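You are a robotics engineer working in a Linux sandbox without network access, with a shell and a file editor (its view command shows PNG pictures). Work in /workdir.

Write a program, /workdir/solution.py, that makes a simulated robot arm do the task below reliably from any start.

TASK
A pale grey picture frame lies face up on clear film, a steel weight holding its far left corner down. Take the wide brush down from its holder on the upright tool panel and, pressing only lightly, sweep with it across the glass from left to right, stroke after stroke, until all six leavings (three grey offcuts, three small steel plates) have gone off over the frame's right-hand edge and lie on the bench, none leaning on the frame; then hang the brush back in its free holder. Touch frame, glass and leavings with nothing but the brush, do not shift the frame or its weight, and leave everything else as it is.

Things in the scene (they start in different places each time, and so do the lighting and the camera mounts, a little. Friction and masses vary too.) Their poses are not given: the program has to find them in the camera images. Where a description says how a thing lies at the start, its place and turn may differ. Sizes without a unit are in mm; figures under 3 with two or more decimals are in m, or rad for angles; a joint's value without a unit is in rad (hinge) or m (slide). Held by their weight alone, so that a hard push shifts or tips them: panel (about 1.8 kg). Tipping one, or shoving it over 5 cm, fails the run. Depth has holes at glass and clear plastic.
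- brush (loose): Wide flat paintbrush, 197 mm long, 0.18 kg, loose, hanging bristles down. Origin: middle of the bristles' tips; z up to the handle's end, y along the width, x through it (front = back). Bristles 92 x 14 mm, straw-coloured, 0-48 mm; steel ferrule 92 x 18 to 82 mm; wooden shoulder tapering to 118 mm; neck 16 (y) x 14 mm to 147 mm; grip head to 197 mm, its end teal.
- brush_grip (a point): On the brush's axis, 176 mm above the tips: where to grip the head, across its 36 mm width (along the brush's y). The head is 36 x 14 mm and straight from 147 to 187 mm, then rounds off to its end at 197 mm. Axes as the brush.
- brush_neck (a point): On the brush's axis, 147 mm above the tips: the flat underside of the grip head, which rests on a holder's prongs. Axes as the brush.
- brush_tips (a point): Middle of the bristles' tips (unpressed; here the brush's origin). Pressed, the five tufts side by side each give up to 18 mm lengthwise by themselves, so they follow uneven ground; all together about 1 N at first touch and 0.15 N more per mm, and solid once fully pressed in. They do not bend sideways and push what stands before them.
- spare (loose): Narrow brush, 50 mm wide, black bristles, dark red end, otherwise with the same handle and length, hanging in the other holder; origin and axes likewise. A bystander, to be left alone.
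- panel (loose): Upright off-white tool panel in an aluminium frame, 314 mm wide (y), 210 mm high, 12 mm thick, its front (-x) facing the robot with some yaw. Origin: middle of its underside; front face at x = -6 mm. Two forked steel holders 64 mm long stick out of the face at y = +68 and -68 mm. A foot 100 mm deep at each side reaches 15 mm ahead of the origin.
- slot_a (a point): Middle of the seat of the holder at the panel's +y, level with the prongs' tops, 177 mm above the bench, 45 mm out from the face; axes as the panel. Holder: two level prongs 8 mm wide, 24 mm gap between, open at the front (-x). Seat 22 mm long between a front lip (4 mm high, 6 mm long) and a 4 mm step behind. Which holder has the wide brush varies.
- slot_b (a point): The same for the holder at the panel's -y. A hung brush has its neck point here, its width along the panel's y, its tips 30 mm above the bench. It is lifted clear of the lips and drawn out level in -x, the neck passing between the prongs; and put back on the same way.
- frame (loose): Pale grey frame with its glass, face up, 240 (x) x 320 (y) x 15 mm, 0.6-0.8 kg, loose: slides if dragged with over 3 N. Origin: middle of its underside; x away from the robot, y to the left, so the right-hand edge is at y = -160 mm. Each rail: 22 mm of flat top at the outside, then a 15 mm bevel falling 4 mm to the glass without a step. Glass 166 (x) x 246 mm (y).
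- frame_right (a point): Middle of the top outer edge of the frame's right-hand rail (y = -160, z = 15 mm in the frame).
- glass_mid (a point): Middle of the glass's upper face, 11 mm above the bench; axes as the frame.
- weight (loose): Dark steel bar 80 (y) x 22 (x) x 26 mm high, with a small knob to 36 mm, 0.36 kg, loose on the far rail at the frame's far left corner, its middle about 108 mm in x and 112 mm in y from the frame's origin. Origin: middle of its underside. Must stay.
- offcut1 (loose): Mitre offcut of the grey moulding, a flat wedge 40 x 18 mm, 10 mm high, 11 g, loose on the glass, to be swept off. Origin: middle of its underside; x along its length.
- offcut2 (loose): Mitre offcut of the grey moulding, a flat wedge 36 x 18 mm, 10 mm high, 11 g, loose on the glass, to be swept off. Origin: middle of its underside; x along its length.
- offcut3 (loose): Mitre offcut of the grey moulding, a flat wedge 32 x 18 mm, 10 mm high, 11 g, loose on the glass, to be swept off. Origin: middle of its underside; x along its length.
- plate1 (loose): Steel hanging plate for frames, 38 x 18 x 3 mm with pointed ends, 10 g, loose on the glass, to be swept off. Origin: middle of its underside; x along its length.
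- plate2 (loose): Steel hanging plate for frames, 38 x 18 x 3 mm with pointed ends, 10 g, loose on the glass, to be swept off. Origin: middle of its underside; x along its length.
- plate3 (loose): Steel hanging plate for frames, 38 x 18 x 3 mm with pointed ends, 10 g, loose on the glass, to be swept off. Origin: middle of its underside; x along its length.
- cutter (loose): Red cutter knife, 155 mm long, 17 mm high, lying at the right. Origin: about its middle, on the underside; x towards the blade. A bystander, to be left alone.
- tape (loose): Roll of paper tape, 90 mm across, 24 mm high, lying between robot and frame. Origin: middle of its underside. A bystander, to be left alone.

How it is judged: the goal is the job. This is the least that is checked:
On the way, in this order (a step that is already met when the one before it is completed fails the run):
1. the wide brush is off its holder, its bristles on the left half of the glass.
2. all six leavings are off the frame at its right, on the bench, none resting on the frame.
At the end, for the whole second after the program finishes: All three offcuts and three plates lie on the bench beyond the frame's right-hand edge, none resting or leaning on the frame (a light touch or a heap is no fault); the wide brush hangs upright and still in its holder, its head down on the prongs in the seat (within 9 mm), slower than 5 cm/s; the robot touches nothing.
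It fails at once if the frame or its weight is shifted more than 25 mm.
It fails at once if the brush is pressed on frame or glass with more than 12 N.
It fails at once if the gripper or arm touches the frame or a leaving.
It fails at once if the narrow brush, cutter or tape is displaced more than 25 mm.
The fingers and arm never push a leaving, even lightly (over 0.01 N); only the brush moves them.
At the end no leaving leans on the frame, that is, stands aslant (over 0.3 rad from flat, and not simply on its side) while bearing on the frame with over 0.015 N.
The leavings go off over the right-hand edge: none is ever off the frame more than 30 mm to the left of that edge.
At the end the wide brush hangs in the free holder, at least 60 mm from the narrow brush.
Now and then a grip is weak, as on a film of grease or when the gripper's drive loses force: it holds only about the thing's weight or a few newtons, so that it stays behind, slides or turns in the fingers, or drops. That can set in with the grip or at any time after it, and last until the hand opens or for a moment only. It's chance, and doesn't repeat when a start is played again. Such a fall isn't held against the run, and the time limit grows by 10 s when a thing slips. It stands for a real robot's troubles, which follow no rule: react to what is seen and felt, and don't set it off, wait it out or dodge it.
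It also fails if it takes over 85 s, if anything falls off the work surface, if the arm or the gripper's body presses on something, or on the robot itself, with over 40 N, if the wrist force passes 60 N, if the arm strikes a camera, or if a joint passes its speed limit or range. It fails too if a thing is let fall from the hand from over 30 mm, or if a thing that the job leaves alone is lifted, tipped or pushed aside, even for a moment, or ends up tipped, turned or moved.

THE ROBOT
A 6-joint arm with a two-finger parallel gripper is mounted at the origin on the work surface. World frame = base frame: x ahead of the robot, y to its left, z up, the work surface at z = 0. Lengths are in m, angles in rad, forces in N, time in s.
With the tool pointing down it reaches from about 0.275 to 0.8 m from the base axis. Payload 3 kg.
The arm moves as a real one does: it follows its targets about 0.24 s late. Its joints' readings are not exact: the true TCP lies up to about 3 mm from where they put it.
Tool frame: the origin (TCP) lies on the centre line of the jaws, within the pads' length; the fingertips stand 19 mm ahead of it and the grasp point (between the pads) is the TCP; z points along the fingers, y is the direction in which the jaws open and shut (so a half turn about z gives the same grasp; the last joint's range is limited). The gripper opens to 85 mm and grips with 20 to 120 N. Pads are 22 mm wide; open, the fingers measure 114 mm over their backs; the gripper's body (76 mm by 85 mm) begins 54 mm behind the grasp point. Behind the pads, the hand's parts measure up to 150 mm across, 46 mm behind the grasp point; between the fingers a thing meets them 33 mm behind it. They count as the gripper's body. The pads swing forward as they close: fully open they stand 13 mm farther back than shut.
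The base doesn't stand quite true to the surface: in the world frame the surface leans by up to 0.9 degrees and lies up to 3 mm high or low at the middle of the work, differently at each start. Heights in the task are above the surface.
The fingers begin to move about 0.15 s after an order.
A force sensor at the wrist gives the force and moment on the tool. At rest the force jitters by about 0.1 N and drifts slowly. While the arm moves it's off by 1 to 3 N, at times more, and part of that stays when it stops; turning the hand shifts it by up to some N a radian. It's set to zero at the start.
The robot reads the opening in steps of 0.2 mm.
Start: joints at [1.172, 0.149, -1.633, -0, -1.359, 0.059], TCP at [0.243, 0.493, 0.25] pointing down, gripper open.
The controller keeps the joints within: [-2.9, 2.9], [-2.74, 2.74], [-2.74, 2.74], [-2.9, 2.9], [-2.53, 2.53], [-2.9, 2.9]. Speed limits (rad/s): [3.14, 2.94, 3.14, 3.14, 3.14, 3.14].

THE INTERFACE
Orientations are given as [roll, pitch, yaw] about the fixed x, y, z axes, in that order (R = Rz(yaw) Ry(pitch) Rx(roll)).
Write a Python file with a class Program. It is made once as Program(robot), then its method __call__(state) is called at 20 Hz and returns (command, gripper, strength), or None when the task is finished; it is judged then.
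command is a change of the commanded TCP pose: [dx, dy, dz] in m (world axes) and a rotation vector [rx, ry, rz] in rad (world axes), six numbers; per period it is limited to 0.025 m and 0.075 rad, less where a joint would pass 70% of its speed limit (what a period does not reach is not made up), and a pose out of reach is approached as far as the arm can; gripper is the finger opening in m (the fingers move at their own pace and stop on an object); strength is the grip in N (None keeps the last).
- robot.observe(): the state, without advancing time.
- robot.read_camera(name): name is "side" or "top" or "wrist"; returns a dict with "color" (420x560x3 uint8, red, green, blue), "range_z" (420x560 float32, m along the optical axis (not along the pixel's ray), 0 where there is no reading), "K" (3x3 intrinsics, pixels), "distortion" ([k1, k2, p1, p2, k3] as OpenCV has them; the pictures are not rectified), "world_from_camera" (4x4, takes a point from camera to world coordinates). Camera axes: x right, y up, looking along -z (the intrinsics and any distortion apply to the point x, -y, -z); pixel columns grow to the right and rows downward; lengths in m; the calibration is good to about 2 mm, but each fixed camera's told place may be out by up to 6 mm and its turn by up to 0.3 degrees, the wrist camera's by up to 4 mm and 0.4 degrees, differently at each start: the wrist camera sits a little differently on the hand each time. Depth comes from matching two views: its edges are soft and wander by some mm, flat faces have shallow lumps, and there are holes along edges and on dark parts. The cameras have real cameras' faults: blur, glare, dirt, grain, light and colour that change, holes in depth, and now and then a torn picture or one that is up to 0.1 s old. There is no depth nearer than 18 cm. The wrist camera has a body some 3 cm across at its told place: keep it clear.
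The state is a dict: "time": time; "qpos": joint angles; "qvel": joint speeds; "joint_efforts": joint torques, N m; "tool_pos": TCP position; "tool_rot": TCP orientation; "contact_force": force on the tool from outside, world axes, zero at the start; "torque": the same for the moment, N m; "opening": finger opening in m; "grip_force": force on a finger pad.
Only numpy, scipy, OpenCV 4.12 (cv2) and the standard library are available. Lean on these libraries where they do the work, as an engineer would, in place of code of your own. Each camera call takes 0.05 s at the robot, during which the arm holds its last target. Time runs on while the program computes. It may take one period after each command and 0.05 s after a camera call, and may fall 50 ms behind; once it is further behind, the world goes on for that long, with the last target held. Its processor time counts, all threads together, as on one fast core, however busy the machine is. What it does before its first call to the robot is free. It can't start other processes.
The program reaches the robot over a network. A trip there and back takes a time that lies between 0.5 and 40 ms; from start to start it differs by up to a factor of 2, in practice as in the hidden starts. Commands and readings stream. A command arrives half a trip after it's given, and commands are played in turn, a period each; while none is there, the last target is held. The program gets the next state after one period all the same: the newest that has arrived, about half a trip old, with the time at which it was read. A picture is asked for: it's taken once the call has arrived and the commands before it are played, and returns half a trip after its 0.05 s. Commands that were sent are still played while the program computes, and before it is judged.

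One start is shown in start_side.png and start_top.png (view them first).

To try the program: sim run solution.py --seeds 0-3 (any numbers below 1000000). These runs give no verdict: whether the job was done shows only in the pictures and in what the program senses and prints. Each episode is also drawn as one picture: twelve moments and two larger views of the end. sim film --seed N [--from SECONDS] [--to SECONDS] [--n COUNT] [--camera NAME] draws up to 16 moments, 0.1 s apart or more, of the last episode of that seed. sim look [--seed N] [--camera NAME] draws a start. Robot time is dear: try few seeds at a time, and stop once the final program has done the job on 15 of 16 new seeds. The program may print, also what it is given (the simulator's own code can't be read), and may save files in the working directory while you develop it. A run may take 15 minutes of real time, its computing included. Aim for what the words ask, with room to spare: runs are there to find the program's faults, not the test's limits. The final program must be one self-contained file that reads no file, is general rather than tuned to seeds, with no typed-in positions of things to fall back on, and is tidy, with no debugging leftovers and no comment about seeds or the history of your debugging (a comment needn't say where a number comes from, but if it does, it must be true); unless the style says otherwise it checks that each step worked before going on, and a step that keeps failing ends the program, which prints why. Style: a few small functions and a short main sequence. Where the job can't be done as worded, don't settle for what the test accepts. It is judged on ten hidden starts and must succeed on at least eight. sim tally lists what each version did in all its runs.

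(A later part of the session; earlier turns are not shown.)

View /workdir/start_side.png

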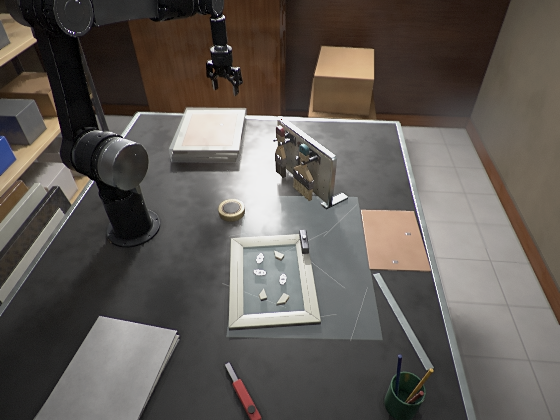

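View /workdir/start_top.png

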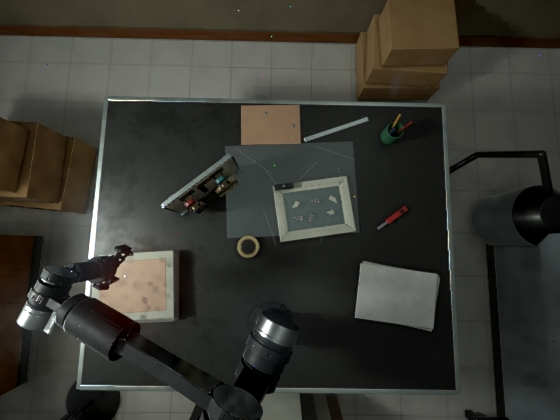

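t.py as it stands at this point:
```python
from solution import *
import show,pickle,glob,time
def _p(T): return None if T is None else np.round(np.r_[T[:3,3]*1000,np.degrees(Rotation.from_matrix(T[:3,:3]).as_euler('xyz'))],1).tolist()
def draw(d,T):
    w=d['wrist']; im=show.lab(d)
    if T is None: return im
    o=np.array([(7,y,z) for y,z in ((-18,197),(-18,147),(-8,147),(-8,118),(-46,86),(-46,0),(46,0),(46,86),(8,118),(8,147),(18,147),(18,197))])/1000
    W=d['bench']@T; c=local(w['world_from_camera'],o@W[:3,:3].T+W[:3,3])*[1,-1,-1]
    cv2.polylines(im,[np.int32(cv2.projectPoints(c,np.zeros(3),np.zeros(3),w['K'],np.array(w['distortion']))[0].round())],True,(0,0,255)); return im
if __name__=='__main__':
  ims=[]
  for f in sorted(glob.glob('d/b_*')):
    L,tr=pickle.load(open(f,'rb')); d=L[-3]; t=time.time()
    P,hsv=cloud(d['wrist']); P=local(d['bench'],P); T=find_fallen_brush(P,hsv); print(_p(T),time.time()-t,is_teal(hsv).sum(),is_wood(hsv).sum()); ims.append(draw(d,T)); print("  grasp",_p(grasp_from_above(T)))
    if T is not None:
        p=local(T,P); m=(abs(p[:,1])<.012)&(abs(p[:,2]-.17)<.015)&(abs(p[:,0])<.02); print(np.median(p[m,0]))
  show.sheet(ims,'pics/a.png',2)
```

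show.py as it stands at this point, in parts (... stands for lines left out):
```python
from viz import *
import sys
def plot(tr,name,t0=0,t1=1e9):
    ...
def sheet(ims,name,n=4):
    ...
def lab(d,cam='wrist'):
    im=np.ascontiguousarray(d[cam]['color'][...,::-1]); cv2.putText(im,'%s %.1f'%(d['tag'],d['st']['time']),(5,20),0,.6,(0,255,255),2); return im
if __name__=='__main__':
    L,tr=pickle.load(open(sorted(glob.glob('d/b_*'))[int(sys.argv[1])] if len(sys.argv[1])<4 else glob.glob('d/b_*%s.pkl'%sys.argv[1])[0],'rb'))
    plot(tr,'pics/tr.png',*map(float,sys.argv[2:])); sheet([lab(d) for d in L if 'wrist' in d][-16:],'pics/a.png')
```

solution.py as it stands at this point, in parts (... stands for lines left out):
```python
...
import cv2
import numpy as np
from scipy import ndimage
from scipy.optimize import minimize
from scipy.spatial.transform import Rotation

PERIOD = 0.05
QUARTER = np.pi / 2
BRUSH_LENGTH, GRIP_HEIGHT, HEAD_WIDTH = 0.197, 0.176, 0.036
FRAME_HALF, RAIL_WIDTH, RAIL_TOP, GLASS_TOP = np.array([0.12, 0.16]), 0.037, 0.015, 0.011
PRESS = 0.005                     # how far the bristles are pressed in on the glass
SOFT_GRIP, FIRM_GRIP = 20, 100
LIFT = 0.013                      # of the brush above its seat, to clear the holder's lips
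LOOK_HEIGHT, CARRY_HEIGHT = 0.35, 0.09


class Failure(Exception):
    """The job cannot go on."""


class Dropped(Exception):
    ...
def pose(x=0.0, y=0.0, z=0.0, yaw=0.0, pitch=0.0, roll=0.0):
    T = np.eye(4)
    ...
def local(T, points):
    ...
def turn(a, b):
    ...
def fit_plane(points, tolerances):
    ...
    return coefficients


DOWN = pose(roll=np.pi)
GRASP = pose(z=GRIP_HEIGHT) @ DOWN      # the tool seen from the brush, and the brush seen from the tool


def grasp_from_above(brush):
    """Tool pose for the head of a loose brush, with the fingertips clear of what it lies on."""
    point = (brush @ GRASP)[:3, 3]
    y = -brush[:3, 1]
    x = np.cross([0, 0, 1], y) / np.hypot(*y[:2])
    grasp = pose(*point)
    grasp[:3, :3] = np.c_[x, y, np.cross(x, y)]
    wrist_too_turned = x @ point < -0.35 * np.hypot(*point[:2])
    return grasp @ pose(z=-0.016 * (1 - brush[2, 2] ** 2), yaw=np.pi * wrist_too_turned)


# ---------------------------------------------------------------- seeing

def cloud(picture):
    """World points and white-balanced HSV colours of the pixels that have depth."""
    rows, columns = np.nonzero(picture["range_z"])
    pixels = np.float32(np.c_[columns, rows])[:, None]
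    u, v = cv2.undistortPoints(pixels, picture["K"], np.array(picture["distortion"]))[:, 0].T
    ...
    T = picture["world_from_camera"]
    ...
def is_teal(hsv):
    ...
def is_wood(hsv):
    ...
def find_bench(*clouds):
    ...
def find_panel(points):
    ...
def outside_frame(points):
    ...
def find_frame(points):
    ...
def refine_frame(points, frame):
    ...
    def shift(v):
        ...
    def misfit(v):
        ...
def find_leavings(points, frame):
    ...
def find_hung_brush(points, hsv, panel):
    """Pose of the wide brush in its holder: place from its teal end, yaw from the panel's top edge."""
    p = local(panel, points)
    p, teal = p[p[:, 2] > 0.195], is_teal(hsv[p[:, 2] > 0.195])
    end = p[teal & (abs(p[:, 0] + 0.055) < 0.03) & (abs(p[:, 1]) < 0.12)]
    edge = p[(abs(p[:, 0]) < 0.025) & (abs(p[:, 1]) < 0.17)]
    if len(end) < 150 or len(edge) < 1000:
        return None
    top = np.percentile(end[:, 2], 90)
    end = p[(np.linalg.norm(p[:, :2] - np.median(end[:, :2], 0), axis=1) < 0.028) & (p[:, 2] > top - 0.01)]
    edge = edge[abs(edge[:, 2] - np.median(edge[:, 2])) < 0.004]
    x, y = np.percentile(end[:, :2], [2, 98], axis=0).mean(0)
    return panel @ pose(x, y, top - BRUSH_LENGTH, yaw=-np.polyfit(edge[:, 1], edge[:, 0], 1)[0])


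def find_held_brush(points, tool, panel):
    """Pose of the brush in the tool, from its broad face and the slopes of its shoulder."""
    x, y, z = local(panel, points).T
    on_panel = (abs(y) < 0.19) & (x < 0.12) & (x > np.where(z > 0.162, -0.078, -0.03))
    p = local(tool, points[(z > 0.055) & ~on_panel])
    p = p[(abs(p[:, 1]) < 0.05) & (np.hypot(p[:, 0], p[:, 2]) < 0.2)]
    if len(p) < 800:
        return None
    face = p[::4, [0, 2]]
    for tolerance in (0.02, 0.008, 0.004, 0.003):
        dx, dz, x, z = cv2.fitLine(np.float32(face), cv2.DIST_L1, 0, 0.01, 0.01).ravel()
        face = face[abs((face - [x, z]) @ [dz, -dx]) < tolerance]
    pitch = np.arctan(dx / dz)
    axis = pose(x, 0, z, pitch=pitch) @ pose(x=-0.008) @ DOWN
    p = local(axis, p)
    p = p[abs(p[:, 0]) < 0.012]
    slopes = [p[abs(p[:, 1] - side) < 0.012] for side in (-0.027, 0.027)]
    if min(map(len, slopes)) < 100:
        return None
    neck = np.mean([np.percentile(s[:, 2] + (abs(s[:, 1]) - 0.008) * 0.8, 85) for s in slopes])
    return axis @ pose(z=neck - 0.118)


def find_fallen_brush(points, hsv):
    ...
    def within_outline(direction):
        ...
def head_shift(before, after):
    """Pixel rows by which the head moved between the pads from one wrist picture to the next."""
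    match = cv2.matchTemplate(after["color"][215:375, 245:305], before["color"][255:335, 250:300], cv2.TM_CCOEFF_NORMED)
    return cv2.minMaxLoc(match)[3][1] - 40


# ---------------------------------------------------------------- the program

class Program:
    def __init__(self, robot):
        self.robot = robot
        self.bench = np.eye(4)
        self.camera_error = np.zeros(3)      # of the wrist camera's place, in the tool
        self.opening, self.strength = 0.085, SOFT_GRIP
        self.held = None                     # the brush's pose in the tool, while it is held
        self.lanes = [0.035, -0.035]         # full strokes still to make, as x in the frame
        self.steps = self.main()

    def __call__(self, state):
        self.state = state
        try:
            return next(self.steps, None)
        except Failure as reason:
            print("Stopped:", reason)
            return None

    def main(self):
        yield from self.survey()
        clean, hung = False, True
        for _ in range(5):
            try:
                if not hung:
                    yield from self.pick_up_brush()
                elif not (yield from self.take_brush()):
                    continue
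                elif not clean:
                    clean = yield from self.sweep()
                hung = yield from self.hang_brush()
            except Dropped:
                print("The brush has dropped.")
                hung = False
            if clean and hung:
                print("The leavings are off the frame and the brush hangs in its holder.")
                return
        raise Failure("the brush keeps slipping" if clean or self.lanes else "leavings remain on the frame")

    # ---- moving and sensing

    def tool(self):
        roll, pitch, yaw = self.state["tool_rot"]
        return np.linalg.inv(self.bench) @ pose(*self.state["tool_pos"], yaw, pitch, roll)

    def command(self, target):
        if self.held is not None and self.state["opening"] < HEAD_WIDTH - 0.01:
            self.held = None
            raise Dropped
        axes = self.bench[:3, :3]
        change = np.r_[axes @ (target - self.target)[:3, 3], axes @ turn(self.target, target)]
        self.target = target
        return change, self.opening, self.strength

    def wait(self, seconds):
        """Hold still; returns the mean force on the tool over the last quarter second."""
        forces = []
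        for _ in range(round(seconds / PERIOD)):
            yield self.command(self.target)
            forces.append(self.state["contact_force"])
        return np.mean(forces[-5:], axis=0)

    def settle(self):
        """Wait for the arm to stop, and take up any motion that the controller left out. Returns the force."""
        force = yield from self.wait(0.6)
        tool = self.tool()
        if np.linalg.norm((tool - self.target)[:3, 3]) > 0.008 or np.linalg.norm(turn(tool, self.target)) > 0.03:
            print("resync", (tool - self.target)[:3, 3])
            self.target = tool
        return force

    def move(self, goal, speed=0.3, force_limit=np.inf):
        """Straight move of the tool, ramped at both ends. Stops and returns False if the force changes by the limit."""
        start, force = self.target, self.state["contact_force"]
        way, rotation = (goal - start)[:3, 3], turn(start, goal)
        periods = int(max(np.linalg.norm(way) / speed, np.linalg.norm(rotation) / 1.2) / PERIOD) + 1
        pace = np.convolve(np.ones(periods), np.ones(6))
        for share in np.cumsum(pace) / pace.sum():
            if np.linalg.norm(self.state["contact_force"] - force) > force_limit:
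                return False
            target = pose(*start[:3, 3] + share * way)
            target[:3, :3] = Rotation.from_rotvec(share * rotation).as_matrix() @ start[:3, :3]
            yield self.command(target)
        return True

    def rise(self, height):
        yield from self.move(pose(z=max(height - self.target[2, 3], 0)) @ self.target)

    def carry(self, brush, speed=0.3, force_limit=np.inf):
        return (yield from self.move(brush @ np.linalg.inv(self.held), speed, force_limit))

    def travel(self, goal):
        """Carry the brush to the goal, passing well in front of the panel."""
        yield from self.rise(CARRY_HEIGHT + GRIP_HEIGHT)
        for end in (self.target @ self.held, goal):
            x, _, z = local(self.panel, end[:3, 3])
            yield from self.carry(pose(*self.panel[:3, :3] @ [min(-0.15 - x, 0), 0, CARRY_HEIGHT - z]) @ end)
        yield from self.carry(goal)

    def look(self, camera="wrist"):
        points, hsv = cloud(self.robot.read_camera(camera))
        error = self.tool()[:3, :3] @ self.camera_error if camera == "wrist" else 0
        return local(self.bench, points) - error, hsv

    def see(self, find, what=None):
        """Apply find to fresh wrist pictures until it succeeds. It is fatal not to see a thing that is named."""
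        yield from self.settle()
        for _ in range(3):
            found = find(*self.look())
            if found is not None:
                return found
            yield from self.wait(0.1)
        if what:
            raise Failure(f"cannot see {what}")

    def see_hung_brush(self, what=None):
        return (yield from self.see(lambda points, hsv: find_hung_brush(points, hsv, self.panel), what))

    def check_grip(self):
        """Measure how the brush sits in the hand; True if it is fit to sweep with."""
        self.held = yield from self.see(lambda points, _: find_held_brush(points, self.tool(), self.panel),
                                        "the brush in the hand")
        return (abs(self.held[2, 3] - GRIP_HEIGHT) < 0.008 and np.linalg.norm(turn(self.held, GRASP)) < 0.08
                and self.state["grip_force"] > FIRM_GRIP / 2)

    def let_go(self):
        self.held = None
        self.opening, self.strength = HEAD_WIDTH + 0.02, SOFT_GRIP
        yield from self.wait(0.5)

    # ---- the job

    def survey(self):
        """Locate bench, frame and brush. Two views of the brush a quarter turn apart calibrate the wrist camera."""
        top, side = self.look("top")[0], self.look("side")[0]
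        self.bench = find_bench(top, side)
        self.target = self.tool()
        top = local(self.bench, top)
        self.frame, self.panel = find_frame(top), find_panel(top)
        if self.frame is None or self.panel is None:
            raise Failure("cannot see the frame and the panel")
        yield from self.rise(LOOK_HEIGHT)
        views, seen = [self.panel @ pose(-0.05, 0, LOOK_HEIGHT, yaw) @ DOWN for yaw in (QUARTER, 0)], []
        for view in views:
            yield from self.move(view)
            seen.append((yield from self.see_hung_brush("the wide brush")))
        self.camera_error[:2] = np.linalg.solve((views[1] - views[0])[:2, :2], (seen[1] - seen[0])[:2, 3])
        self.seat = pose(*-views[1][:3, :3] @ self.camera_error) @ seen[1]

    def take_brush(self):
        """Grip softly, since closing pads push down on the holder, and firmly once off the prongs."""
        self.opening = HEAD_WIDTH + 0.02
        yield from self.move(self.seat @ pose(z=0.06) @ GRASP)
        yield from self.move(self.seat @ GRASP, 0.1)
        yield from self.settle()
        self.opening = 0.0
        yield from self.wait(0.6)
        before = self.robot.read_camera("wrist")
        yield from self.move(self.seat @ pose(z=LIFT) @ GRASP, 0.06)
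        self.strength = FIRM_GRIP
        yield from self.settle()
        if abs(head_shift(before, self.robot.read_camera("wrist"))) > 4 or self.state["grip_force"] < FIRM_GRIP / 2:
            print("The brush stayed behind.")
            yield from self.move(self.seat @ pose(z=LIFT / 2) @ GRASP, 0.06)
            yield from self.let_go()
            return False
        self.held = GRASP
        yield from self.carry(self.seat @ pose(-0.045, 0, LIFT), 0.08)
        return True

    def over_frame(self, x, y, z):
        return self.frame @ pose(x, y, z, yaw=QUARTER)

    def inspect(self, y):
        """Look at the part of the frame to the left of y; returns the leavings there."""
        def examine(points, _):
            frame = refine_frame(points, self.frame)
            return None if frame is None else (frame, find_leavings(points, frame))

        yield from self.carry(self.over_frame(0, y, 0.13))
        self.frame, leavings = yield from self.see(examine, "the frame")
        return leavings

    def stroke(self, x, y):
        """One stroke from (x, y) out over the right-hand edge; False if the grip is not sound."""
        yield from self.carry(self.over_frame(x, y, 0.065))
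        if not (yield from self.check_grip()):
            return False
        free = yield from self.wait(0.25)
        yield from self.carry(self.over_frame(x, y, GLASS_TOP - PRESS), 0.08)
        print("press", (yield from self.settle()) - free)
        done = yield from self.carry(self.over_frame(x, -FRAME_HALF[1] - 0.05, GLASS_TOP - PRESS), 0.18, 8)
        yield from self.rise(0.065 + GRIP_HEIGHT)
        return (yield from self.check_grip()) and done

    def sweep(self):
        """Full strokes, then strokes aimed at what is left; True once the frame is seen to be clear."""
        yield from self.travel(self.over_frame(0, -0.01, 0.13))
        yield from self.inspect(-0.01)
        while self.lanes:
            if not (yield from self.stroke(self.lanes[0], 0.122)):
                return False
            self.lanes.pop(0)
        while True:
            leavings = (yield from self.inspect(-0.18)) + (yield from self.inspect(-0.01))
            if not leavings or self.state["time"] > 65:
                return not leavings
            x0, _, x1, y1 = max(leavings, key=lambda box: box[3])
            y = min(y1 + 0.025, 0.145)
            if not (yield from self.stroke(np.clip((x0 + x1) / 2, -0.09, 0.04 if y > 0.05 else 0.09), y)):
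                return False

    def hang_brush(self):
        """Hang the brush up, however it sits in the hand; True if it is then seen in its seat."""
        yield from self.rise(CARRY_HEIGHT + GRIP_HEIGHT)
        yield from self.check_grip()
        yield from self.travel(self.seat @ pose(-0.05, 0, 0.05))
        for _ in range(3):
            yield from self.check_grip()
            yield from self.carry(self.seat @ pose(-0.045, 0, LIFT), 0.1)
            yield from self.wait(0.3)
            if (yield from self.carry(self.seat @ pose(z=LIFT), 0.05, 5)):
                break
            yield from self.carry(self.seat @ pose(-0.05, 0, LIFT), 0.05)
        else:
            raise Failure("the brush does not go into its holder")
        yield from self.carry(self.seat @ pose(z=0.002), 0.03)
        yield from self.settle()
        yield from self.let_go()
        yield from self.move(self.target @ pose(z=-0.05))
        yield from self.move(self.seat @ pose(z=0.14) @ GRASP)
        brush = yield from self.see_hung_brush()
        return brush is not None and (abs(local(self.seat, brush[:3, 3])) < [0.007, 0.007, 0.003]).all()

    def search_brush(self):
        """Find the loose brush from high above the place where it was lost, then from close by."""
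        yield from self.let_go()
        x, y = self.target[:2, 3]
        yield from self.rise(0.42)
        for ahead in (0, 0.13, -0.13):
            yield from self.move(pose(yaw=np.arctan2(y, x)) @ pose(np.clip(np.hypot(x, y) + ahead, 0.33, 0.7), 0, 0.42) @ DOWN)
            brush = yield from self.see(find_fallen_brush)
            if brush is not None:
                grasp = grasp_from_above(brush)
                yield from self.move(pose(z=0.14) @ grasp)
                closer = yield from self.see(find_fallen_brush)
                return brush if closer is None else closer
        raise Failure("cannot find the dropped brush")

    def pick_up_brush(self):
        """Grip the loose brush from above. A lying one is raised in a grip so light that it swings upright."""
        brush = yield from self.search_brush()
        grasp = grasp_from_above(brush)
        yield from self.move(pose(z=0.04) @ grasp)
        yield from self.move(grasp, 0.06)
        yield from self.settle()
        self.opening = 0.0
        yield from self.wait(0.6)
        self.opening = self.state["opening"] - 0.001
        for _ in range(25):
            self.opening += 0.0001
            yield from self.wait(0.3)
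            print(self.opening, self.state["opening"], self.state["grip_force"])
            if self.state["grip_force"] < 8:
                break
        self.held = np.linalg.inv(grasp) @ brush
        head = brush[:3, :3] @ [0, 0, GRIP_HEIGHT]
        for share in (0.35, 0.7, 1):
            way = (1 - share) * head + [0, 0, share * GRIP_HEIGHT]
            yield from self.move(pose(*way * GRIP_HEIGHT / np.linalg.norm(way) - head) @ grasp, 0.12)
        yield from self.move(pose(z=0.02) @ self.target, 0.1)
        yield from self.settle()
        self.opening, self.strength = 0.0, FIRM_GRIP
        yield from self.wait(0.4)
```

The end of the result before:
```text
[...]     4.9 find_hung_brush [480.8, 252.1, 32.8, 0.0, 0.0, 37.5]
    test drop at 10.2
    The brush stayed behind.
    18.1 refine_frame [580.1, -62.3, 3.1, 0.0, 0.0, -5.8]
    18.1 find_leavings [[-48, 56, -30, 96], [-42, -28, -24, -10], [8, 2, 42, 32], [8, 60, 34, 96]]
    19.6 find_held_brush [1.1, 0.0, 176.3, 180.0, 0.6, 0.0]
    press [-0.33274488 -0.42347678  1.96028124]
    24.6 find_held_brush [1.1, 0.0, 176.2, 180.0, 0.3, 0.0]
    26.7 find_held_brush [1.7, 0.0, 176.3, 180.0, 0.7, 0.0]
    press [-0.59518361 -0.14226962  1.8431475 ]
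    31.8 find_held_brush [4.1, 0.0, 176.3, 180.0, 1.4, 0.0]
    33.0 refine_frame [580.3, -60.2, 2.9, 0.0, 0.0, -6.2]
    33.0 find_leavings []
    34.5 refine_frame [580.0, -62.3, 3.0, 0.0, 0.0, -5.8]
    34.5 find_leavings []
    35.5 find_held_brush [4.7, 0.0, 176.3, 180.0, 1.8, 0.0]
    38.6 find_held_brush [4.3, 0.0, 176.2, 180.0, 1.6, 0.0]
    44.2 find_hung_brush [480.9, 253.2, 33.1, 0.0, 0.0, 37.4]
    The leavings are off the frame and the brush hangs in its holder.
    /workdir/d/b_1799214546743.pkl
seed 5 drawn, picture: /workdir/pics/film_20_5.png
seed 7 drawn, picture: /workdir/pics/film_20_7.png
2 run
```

```bash
cd /workdir; python3 - <<'E'
from show import *
L,tr=pickle.load(open(glob.glob('d/b_*546743*')[0],'rb'))
L2,tr2=pickle.load(open(glob.glob('d/b_*594642*')[0],'rb'))
sheet([lab(d) for d in L[4:8]+L2[8:12]],'pics/a.png'); plot(tr,'pics/tr.png',5,16)
E
python3 - <<'E'
s=open('/workdir/solution.py').read()
a=s.index("def grasp_from_above"); b=s.index("# ---------------------------------------------------------------- seeing")
s=s[:a]+'''def grasp_from_above(brush, height=GRIP_HEIGHT):
    """Tool pose on the head of a loose brush, the camera towards the bristles if the wrist can turn that far."""
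    grasp = brush @ pose(z=height)
    y = -brush[:3, 1]
    x = np.cross([0, 0, 1], y) / np.hypot(*y[:2])
    grasp[:3, :3] = np.c_[x, y, np.cross(x, y)]
    wrist_turn = np.arctan2(x[1], x[0]) - np.arctan2(grasp[1, 3], grasp[0, 3])
    lying = 1 - brush[2, 2] ** 2
    return grasp @ pose(z=-0.016 * lying, yaw=np.pi * (np.cos(wrist_turn - 0.4) < -0.46))


def intrusion(grasp, points):
    """How far the grasp must draw back for the fingertips to clear what lies beside the head."""
    p = local(grasp, points)
    beside = p[(abs(p[:, 0]) < 0.014) & (abs(abs(p[:, 1]) - 0.031) < 0.007), 2]
    return max(FINGERTIPS + 0.003 - np.sort(beside)[10], 0) if len(beside) > 10 else 0


'''+s[b:]
s=s.replace("SOFT_GRIP, FIRM_GRIP = 20, 100","FINGERTIPS = 0.019                # ahead of the TCP\nSWING_GRIP, SOFT_GRIP, FIRM_GRIP = 5.5, 20, 100\nFINGER_STIFFNESS = 31000          # N of grip per m that the fingers are told to close beyond contact")
s=s.replace('''    if len(end) < 150 or len(edge) < 1000:
        return None
    top = np.percentile(end[:, 2], 90)
''','''    if len(end) < 150 or len(edge) < 1000:
        return None
    top = np.percentile(end[:, 2], 90)
''').replace("p[p[:, 2] > 0.195], is_teal(hsv[p[:, 2] > 0.195])","p[p[:, 2] > 0.2], is_teal(hsv[p[:, 2] > 0.2])").replace("end = p[teal & (abs(p[:, 0] + 0.055) < 0.03)","end = p[teal & (p[:, 2] > 0.21) & (abs(p[:, 0] + 0.055) < 0.035)")
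a=s.index('class Program:')
s=s[:a]+'''class Program:
    def __init__(self, robot):
        self.robot = robot
        self.bench = np.eye(4)
        self.camera_error = np.zeros(3)      # of the wrist camera's place, in the tool
        self.opening, self.strength = 0.085, SOFT_GRIP
        self.resting = 0.0                   # seconds since the last move
        self.held = None                     # the brush's pose in the tool, while it is held
        self.hanging = None                  # the brush's pose, while it is in its holder
        self.lanes = [0.035, -0.035]         # full strokes still to make, as x in the frame
        self.last_stroke_time = 62           # a later stroke would leave no time to hang the brush up
        self.steps = self.main()

    def __call__(self, state):
        self.state = state
        try:
            return next(self.steps, None)
        except Failure as reason:
            print("Stopped:", reason)
            return None

    def main(self):
        yield from self.survey()
        clear = False
        for _ in range(6):
            try:
                if self.hanging is None:
                    yield from self.pick_up_brush()
                elif not (yield from self.take_brush()):
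                    continue
                elif not clear:
                    clear = yield from self.sweep()
                yield from self.hang_brush()
            except Dropped:
                print("The brush has dropped.")
                self.last_stroke_time = 72
            if self.is_seated() and clear:
                print("The leavings are off the frame and the brush hangs in its holder.")
                return
            if self.is_seated() and self.state["time"] > self.last_stroke_time:
                raise Failure("time is up and the frame has not been seen clear")
        raise Failure("the brush keeps slipping")

    # ---- moving and sensing

    def tool(self):
        roll, pitch, yaw = self.state["tool_rot"]
        return np.linalg.inv(self.bench) @ pose(*self.state["tool_pos"], yaw, pitch, roll)

    def command(self, target):
        if self.held is not None and self.state["opening"] < HEAD_WIDTH - 0.01:
            self.held = None
            raise Dropped
        axes = self.bench[:3, :3]
        change = np.r_[axes @ (target - self.target)[:3, 3], axes @ turn(self.target, target)]
        self.resting = self.resting + PERIOD if target is self.target else 0.0
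        self.target = target
        return change, self.opening, self.strength

    def wait(self, seconds):
        for _ in range(round(seconds / PERIOD)):
            yield self.command(self.target)

    def settle(self):
        """Wait for the arm to stop, and take up any motion that the controller left out."""
        yield from self.wait(0.55 - self.resting)
        tool = self.tool()
        if np.linalg.norm((tool - self.target)[:3, 3]) > 0.01 or np.linalg.norm(turn(tool, self.target)) > 0.04:
            print("resync", (tool - self.target)[:3, 3])
            self.target = tool

    def upward_force(self):
        readings = []
        for _ in range(5):
            yield from self.wait(PERIOD)
            readings.append(self.state["contact_force"][2])
        return np.mean(readings)

    def move(self, goal, speed=0.33, force_limit=None):
        """Straight move of the tool, ramped at both ends.

        Given a force limit, it stops and returns False if the wrist force changes by that much or the grip sags.
        """
        start, force, grip = self.target, self.state["contact_force"], self.state["grip_force"]
        way, rotation = (goal - start)[:3, 3], turn(start, goal)
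        duration = max(np.linalg.norm(way) / speed, np.linalg.norm(rotation) / 1.25)
        if duration < 0.005:
            return True
        pace = np.convolve(np.ones(int(duration / PERIOD) + 1), np.ones(6))
        for share in np.cumsum(pace) / pace.sum():
            if force_limit and (np.linalg.norm(self.state["contact_force"] - force) > force_limit
                                or self.state["grip_force"] < grip - FIRM_GRIP / 2):
                return False
            target = pose(*start[:3, 3] + share * way)
            target[:3, :3] = Rotation.from_rotvec(share * rotation).as_matrix() @ start[:3, :3]
            yield self.command(target)
        return True

    def rise(self, height):
        yield from self.move(pose(z=max(height - self.target[2, 3], 0)) @ self.target)

    def carry(self, brush, speed=0.33, force_limit=None):
        return (yield from self.move(brush @ np.linalg.inv(self.held), speed, force_limit))

    def travel(self, goal):
        """Carry the brush to the goal, passing well in front of the panel."""
        yield from self.rise(CARRY_HEIGHT + GRIP_HEIGHT)
        for end in (self.target @ self.held, goal):
            x, _, z = local(self.panel, end[:3, 3])
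            yield from self.carry(pose(*self.panel[:3, :3] @ [min(-0.15 - x, 0), 0, max(CARRY_HEIGHT - z, 0)]) @ end)
        yield from self.carry(goal)

    def look(self, camera="wrist"):
        points, hsv = cloud(self.robot.read_camera(camera))
        error = self.tool()[:3, :3] @ self.camera_error if camera == "wrist" else 0
        return local(self.bench, points) - error, hsv

    def see(self, find, what=None):
        """Apply find to fresh wrist pictures until it succeeds. It is fatal not to see a thing that is named."""
        yield from self.settle()
        for _ in range(4):
            found = find(*self.look())
            if found is not None:
                return found
            yield from self.wait(0.1)
        if what:
            raise Failure(f"cannot see {what}")

    def see_hung_brush(self, what=None):
        return (yield from self.see(lambda points, hsv: find_hung_brush(points, hsv, self.panel), what))

    def check_grip(self):
        """Measure how the brush sits in the hand; True if it is fit to sweep with."""
        self.held = yield from self.see(lambda points, _: find_held_brush(points, self.tool(), self.panel),
                                        "the brush in the hand")
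        return (abs(self.held[2, 3] - GRIP_HEIGHT) < 0.008 and np.linalg.norm(turn(self.held, GRASP)) < 0.1
                and self.state["grip_force"] > FIRM_GRIP / 2)

    def close_on_brush(self, grasp):
        """Come down on the head and grip it softly: the pads swing forward and would press it down."""
        yield from self.move(pose(z=0.05) @ grasp)
        yield from self.move(grasp, 0.1)
        yield from self.settle()
        self.opening = 0.0
        yield from self.wait(0.5)

    def let_go(self):
        self.held = None
        self.opening, self.strength = HEAD_WIDTH + 0.02, SOFT_GRIP
        yield from self.wait(0.45)

    # ---- finding things

    def survey(self):
        """Locate bench, frame and brush. Two views of the brush a quarter turn apart calibrate the wrist camera."""
        top, side = self.look("top")[0], self.look("side")[0]
        self.bench = find_bench(top, side)
        self.target = self.tool()
        self.frame, self.panel = find_frame(local(self.bench, top)), find_panel(local(self.bench, top))
        if self.frame is None or self.panel is None:
            raise Failure("cannot see the frame and the panel")
        yield from self.rise(LOOK_HEIGHT)
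        views, seen = [self.panel @ pose(-0.05, 0, LOOK_HEIGHT, yaw) @ DOWN for yaw in (QUARTER, 0)], []
        for view in views:
            yield from self.move(view)
            seen.append((yield from self.see_hung_brush("the wide brush")))
        self.camera_error[:2] = np.linalg.solve((views[1] - views[0])[:2, :2], (seen[1] - seen[0])[:2, 3])
        self.seat = self.hanging = pose(*-views[1][:3, :3] @ self.camera_error) @ seen[1]

    # ---- the holder

    def take_brush(self):
        """Lift the brush and draw it out; False if it did not come along."""
        grasp = self.hanging @ GRASP
        self.opening = HEAD_WIDTH + 0.02
        yield from self.close_on_brush(grasp)
        before = self.robot.read_camera("wrist")
        yield from self.move(pose(z=LIFT) @ grasp, 0.06)
        self.strength = FIRM_GRIP
        yield from self.settle()
        if abs(head_shift(before, self.robot.read_camera("wrist"))) > 4 or self.state["grip_force"] < FIRM_GRIP / 2:
            print("The grip did not hold in the holder.")
            yield from self.leave_in_holder()
            return False
        self.held, self.hanging = GRASP, None
        yield from self.carry(self.seat @ pose(-0.045, 0, LIFT), 0.08)
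        return True

    def hang_brush(self):
        """Hang the brush up, however it sits in the hand."""
        yield from self.rise(CARRY_HEIGHT + GRIP_HEIGHT)
        yield from self.check_grip()
        yield from self.travel(self.seat @ pose(-0.05, 0, 0.05))
        for _ in range(3):
            yield from self.check_grip()
            yield from self.carry(self.seat @ pose(-0.045, 0, LIFT), 0.1)
            yield from self.wait(0.3)
            if (yield from self.carry(self.seat @ pose(z=LIFT), 0.06, 5)):
                break
            yield from self.carry(self.seat @ pose(-0.05, 0, LIFT), 0.06)
            yield from self.carry(self.seat @ pose(-0.05, 0, 0.05))
        else:
            raise Failure("the brush does not go into its holder")
        yield from self.carry(self.seat @ pose(z=0.002), 0.03, 5)
        yield from self.settle()
        yield from self.leave_in_holder()

    def leave_in_holder(self):
        """Let go, draw back and see where the brush hangs."""
        yield from self.let_go()
        yield from self.move(self.target @ pose(z=-0.05))
        yield from self.move(self.seat @ pose(z=0.13) @ GRASP)
        self.hanging = yield from self.see_hung_brush()

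    def is_seated(self):
        return self.hanging is not None and (abs(local(self.seat, self.hanging[:3, 3])) < [0.007, 0.006, 0.003]).all()

    # ---- sweeping

    def over_frame(self, x, y, z):
        return self.frame @ pose(x, y, z, yaw=QUARTER)

    def inspect(self, y):
        """Look at the part of the frame to the left of y; returns the leavings there."""
        def examine(points, _):
            frame = refine_frame(points, self.frame)
            return None if frame is None else (frame, find_leavings(points, frame))

        yield from self.carry(self.over_frame(0, y, INSPECT_HEIGHT))
        self.frame, leavings = yield from self.see(examine, "the frame")
        return leavings

    def stroke(self, x, y):
        """One stroke from (x, y) out over the right-hand edge; False if the grip or the force is amiss."""
        yield from self.carry(self.over_frame(x, y, HOVER_HEIGHT))
        if not (yield from self.check_grip()):
            return False
        free, z = (yield from self.upward_force()), GLASS_TOP - PRESS
        good = yield from self.carry(self.over_frame(x, y, z), 0.08, 5)
        yield from self.wait(0.3)
        press = (yield from self.upward_force()) - free
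        print("press", press)
        if good and press < 0.8:
            z -= 0.003
            yield from self.carry(self.over_frame(x, y, z), 0.08)
        good = good and press < 5 and (yield from self.carry(self.over_frame(x, -FRAME_HALF[1] - 0.05, z), 0.18, 8))
        yield from self.rise(HOVER_HEIGHT + GRIP_HEIGHT)
        return good and (yield from self.check_grip())

    def sweep(self):
        """Full strokes, then strokes aimed at what is left. True once the frame is seen clear, False to grip anew."""
        yield from self.travel(self.over_frame(0, -0.01, INSPECT_HEIGHT))
        yield from self.inspect(-0.01)
        while self.lanes:
            if not (yield from self.stroke(self.lanes[0], 0.122)):
                return False
            self.lanes.pop(0)
        while True:
            leavings = (yield from self.inspect(-0.18)) + (yield from self.inspect(-0.01))
            if not leavings or self.state["time"] > self.last_stroke_time:
                return not leavings
            x0, _, x1, y1 = max(leavings, key=lambda box: box[3])
            y = np.clip(y1 + 0.03, -0.1, 0.145)
            if not (yield from self.stroke(np.clip((x0 + x1) / 2, -0.09, 0.04 if y > 0.05 else 0.09), y)):
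                return False

    # ---- a dropped brush

    def search_brush(self):
        """The loose brush's pose, from high above the place where it was lost."""
        x, y = self.target[:2, 3]
        yield from self.rise(0.42)
        for ahead in (0, 0.13, -0.13):
            reach = np.clip(np.hypot(x, y) + ahead, 0.33, 0.7)
            yield from self.move(pose(yaw=np.arctan2(y, x)) @ pose(reach, 0, 0.42) @ DOWN)
            brush = yield from self.see(find_fallen_brush)
            if brush is not None:
                return brush
        raise Failure("cannot find the dropped brush")

    def pick_up_brush(self):
        """Grip the loose brush from above and raise its head in a grip so light that it swings upright."""
        yield from self.let_go()
        view = grasp_from_above((yield from self.search_brush()))
        yield from self.move(pose(z=max(0.14, 0.27 - view[2, 3])) @ view)
        brush, points = (yield from self.see(find_fallen_brush, "the dropped brush")), self.look()[0]
        grasp = min((grasp_from_above(brush, height) for height in (GRIP_HEIGHT, 0.168, 0.182)),
                    key=lambda grasp: intrusion(grasp, points))
        print("intrusion", intrusion(grasp, points))
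        if intrusion(grasp, points) > 0.007:
            raise Failure("no room for the fingers beside the dropped brush")
        grasp = grasp @ pose(z=-intrusion(grasp, points))
        yield from self.close_on_brush(grasp)
        self.held, self.opening = np.linalg.inv(grasp) @ brush, HEAD_WIDTH - 0.0004
        for _ in range(2):
            yield from self.wait(0.3)
            self.opening += np.clip(self.state["grip_force"] - SWING_GRIP, -10, 10) / FINGER_STIFFNESS
        head = brush[:3, 2] * GRIP_HEIGHT
        x, y, _ = local(self.panel, brush[:3, 3])
        aside = self.panel[:3, 0] * min(-0.11 - x, 0) * (abs(y) < 0.22)
        for share in (0.5, 1):
            way = (1 - share) * brush[:3, 2] + [0, 0, share]
            way *= (GRIP_HEIGHT + 0.02 * share) / np.linalg.norm(way)
            yield from self.move(pose(*way - head + share * aside) @ grasp, 0.13)
        yield from self.settle()
        self.opening, self.strength = 0.0, FIRM_GRIP
        yield from self.wait(0.3)
'''
s=s.replace("LOOK_HEIGHT, CARRY_HEIGHT = 0.35, 0.09","LOOK_HEIGHT = 0.35                # of the TCP, over the panel\nHOVER_HEIGHT, CARRY_HEIGHT, INSPECT_HEIGHT = 0.065, 0.09, 0.13      # of the bristles' tips")
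open('/workdir/solution.py','w').write(s)
E
```

View /workdir/pics/a.png

View /workdir/pics/tr.png

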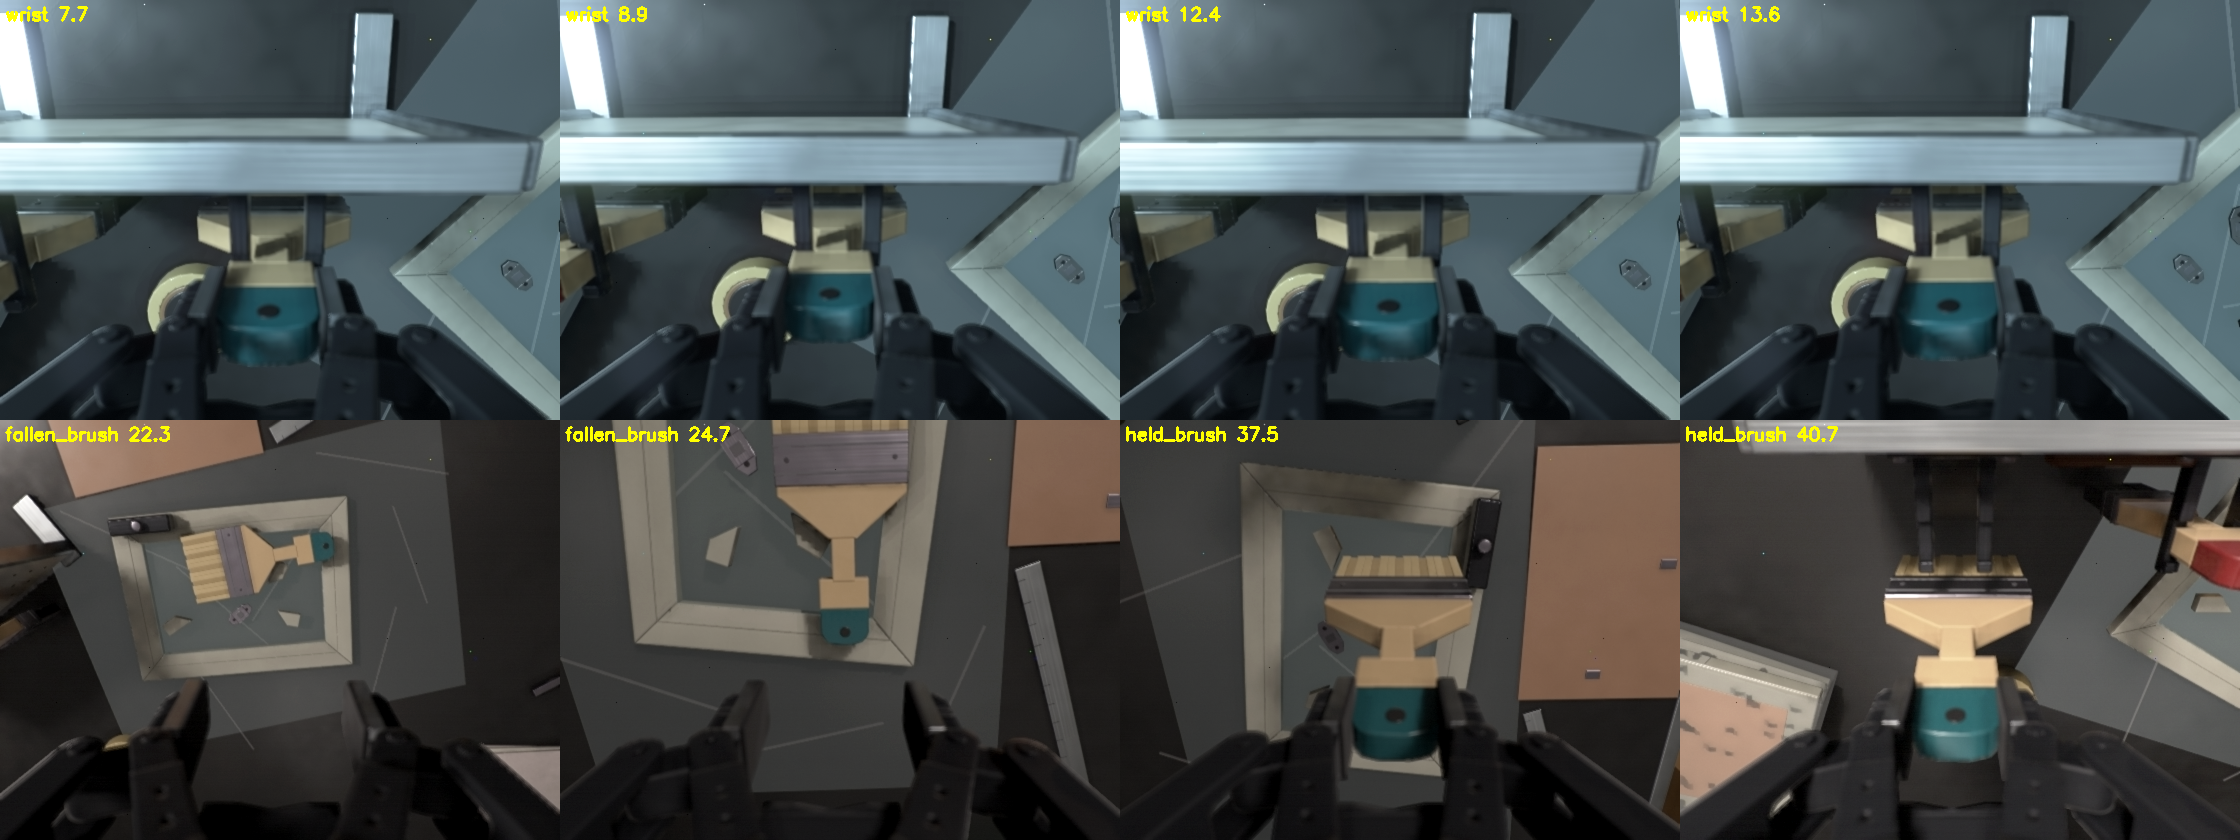

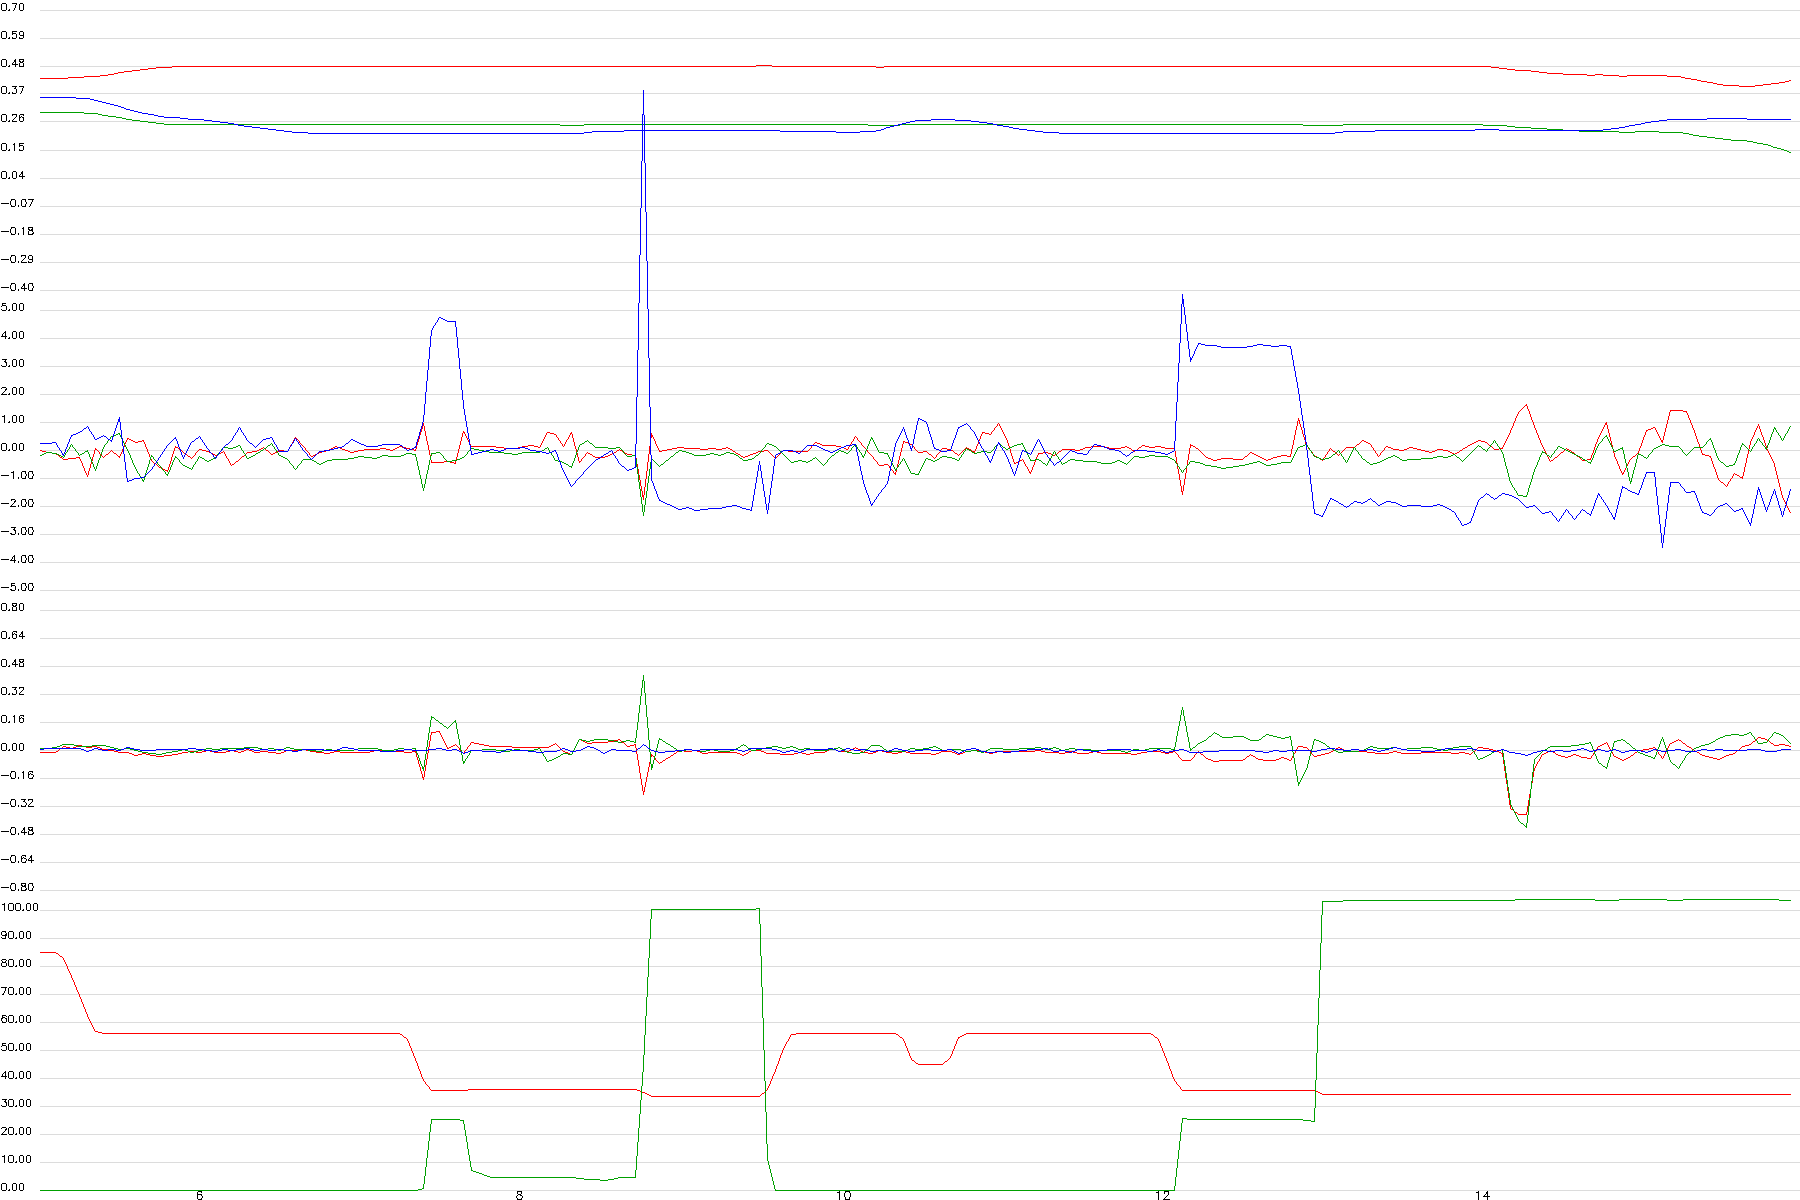

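```bash
cd /workdir; cat > t.py <<'E'
from solution import *
import pickle,glob
for f in sorted(glob.glob('old/b_*')+glob.glob('fall/b_*')+glob.glob('d/b_*')):
    L,tr=pickle.load(open(f,'rb'))
    if 'bench' not in L[0]: continue
    out=[]
    for d in L:
        if d['tag']!='hung_brush': continue
        P,hsv=cloud(d['wrist']); P=local(d['bench'],P); T=find_hung_brush(P,hsv,d['panel'])
        if T is None: continue
        p=local(T,P); q=p[(abs(p[:,0]-.025)<.012)&(abs(p[:,1])<.03)&(abs(p[:,2]-.149)<.006)]
        e=p[(abs(p[:,0]-.051)<.02)&(abs(p[:,1])<.06)&(abs(p[:,2]-.18)<.004)]
        l,r=q[q[:,1]<0,1],q[q[:,1]>0,1]
        out.append('%5.1f (%4.1f,%d) x%.1f'%((np.median(l)+np.median(r))*500,(np.median(r)-np.median(l))*1000,min(len(l),len(r)),np.median(e[:,0])*1000))
    print(f[-10:],out)
L,tr=pickle.load(open(glob.glob('d/b_*546743*')[0],'rb')); d=L[-1]; S=d['bench']@d['seat']
for r in tr[(tr[:,0]>13)&(tr[:,0]<14.8)|(tr[:,0]>39.6)&(tr[:,0]<42)][::2]: print(r[0].round(2),(local(S,r[1:4])*1000).round(1),(r[7:10]@S[:3,:3]).round(1))
E
python3 t.py 2>/dev/null
```

```text
546743.pkl ['  nan ( nan,0) x53.6', '  0.7 (31.4,340) x54.1', ' -1.8 (31.9,254) x52.3']
594642.pkl [' -0.1 (31.2,291) x53.8', '  0.4 (32.0,234) x54.4', '  0.1 (31.7,265) x51.8', '  0.3 (32.7,167) x52.5']
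356361.pkl ['  nan ( nan,0) x53.5', '  0.8 (31.2,340) x54.1']
370296.pkl ['  0.5 (31.5,301) x54.0', '  0.2 (31.4,320) x54.7']
370710.pkl [' -0.1 (31.2,291) x53.8', '  0.4 (32.0,234) x54.4']
371843.pkl ['  0.4 (31.2,189) x53.8', '  1.1 (32.0,300) x54.4']
938311.pkl ['  0.2 (31.6,294) x54.4', '  0.8 (31.3,307) x54.7']
015730.pkl ['  nan ( nan,0) x54.0', '  0.3 (31.8,334) x55.3']
145413.pkl ['  0.7 (30.2,17) x54.4', ' -0.0 (31.1,284) x54.9', ' -2.5 (32.0,281) x53.9']
147710.pkl ['  0.3 (31.1,252) x54.0', ' -0.1 (31.5,334) x55.1', ' -1.8 (31.3,288) x56.2']
147760.pkl ['  0.3 (31.9,305) x54.5', '  0.6 (31.5,326) x54.3', ' -0.3 (32.0,283) x54.2']
152944.pkl ['  0.6 (31.1,309) x54.0', '  0.7 (31.2,296) x54.3', ' -0.6 (31.3,258) x53.6']
13.05 [ -2.6   0.2 178.1] [-0.5 -0.  -2.4]
13.15 [ -1.4   0.2 182.1] [-0.2  0.1 -1.9]
13.25 [-4.000e-01  1.000e-01  1.859e+02] [ 0.1  0.  -1.8]
13.35 [-1.000e-01  1.000e-01  1.878e+02] [-0.2 -0.5 -1.7]
13.45 [-0.000e+00  1.000e-01  1.886e+02] [-0.1 -0.3 -1.9]
13.55 [1.00e-01 1.00e-01 1.89e+02] [-0.3 -0.3 -2. ]
13.72 [2.000e-01 1.000e-01 1.894e+02] [-0.3 -0.2 -2. ]
13.82 [2.000e-01 1.000e-01 1.895e+02] [-0.2 -0.2 -2.1]
13.92 [3.000e-01 1.000e-01 1.903e+02] [-0.3 -0.3 -2.7]
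14.02 [2.000e-01 1.000e-01 1.929e+02] [ 0.3 -0.1 -1.8]
14.12 [ -4.8   0.7 192.7] [ 0.2  0.2 -1.8]
14.22 [-12.7   1.6 191.1] [-0.2 -1.3 -1.6]
14.32 [-20.5   2.3 190.5] [ 0.2 -2.3 -2.1]
14.42 [-27.9   2.4 190.2] [ 0.  -0.1 -2.3]
14.52 [-34.4   1.9 190. ] [-0.1  0.2 -2.6]
14.62 [-39.5   1.2 190. ] [-0.2 -0.1 -2.5]
14.72 [-42.2   0.7 190.8] [-0.6 -0.2 -2.3]
39.62 [-4.430e+01  1.000e-01  1.917e+02] [-0.5 -0.2 -1.8]
39.72 [-4.420e+01  1.000e-01  1.908e+02] [-0.3 -0.3 -1.6]
39.83 [-4.410e+01  1.000e-01  1.904e+02] [-0.3 -0.5 -1.6]
39.92 [-4.400e+01  1.000e-01  1.898e+02] [-0.4 -0.3 -1.4]
40.02 [-44.2   0.3 188. ] [-0.4 -0.6 -0.9]
40.12 [-42.8   0.5 186.3] [-0.7 -0.3 -2.3]
40.22 [-37.5   0.3 187.6] [ 0.  -0.1 -1.2]
40.33 [-3.170e+01  1.000e-01  1.888e+02] [-0.6 -0.8 -1.6]
40.42 [-2.650e+01  1.000e-01  1.892e+02] [-1.4 -0.7 -1.9]
40.52 [-21.4   0.  189.4] [-0.4 -0.7 -2.2]
40.62 [-1.630e+01 -1.000e-01  1.895e+02] [-0.5 -0.2 -1.7]
40.72 [-11.8  -0.  189.6] [-0.7 -0.2 -1.9]
40.83 [ -7.6   0.  189.7] [-0.1 -0.2 -2.1]
40.92 [ -3.8   0.  189.6] [-0.2 -0.3 -2.1]
41.02 [ -1.4   0.  189.5] [ 0.2 -0.7 -2.2]
41.12 [-2.000e-01  1.000e-01  1.893e+02] [-0.3 -0.5 -1.8]
41.22 [-1.000e-01  1.000e-01  1.886e+02] [-0.3 -0.5 -1.7]
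41.32 [-1.000e-01  2.000e-01  1.878e+02] [-0.4 -0.3 -1.5]
41.42 [7.000e-01 1.000e-01 1.867e+02] [-0.6 -0.5 -1.6]
41.52 [  2.7  -0.2 185.6] [ 0.   0.1 -1.7]
41.62 [ 2.500e+00 -1.000e-01  1.833e+02] [-0.3 -0.1 -1.9]
41.72 [  1.5  -0.  180.9] [-0.1 -0.4 -2. ]
41.82 [  1.1   0.  179.8] [-0.2 -0.4 -2. ]
41.92 [  1.    0.  179.4] [-0.2 -0.3 -2. ]
```

```bash
cd /workdir; python3 - <<'E'
s=open('solution.py').read()
s=s.replace('''    neck = np.mean([np.percentile(s[:, 2] + (abs(s[:, 1]) - 0.008) * 0.8, 85) for s in slopes])
    return axis @ pose(z=neck - 0.118)''','''    low, high = (np.percentile(s[:, 2] + SHOULDER_SLOPE * (abs(s[:, 1]) - 0.008), 85) for s in slopes)
    return axis @ pose(0, (high - low) / 2 / SHOULDER_SLOPE, (high + low) / 2 - SHOULDER_TOP)''')
s=s.replace("FRAME_HALF, RAIL_WIDTH,","SHOULDER_TOP, SHOULDER_SLOPE = 0.118, 0.8\nFRAME_HALF, RAIL_WIDTH,",1)
open('solution.py','w').write(s)
E
cat > t.py <<'E'
from solution import *
import pickle,glob
def tl(st): r,p,y=st['tool_rot']; return pose(*st['tool_pos'],y,p,r)
for f in sorted(glob.glob('old/b_*')+glob.glob('fall/b_*')+glob.glob('d/b_*')):
    L,tr=pickle.load(open(f,'rb'))
    if 'bench' not in L[0]: continue
    out=[]
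    for d in L:
        if d['tag']!='held_brush': continue
        B=d['bench']; tool=np.linalg.inv(B)@tl(d['st']); P=local(B,cloud(d['wrist'])[0])-tool[:3,:3]@d['err']; T=find_held_brush(P,tool,d['panel'])
        if T is not None: out.append(round(T[1,3]*1000,1).item())
    print(f[-10:],(L[-1]['err']*1000).round(1),out)
E
python3 t.py
```

```text
546743.pkl [ 0.9 -0.5  0. ] [-1.1, -0.9, -0.9, -0.3, -0.4, -0.4]
594642.pkl [3.9 1.5 0. ] [-0.9, -0.2, -0.3, -0.6, -0.7, -0.6, -0.7, -0.5, -0.5]
356361.pkl [ 1.  -0.2  0. ] []
370296.pkl [-0.3 -0.5  0. ] [-1.1]
370710.pkl [3.9 1.6 0. ] [-0.8]
371843.pkl [0.9 1.5 0. ] [0.0]
938311.pkl [-1.3  1.1  0. ] [-0.2, -0.4]
015730.pkl [0.8 0.3 0. ] [-0.3, 0.3, -0.3, -0.3, -0.3, -0.2, -0.3, -0.3]
145413.pkl [1.  0.1 0. ] [-0.1, -0.2, -0.2, -0.3]
147710.pkl [-2.   1.6  0. ] [-0.3, -0.6, -0.3, -0.1]
147760.pkl [-1.3  0.9  0. ] [-0.6, -0.7, -0.0, -0.6]
152944.pkl [1.7 0.  0. ] [-0.4, -0.2, -0.2, 0.1]
```

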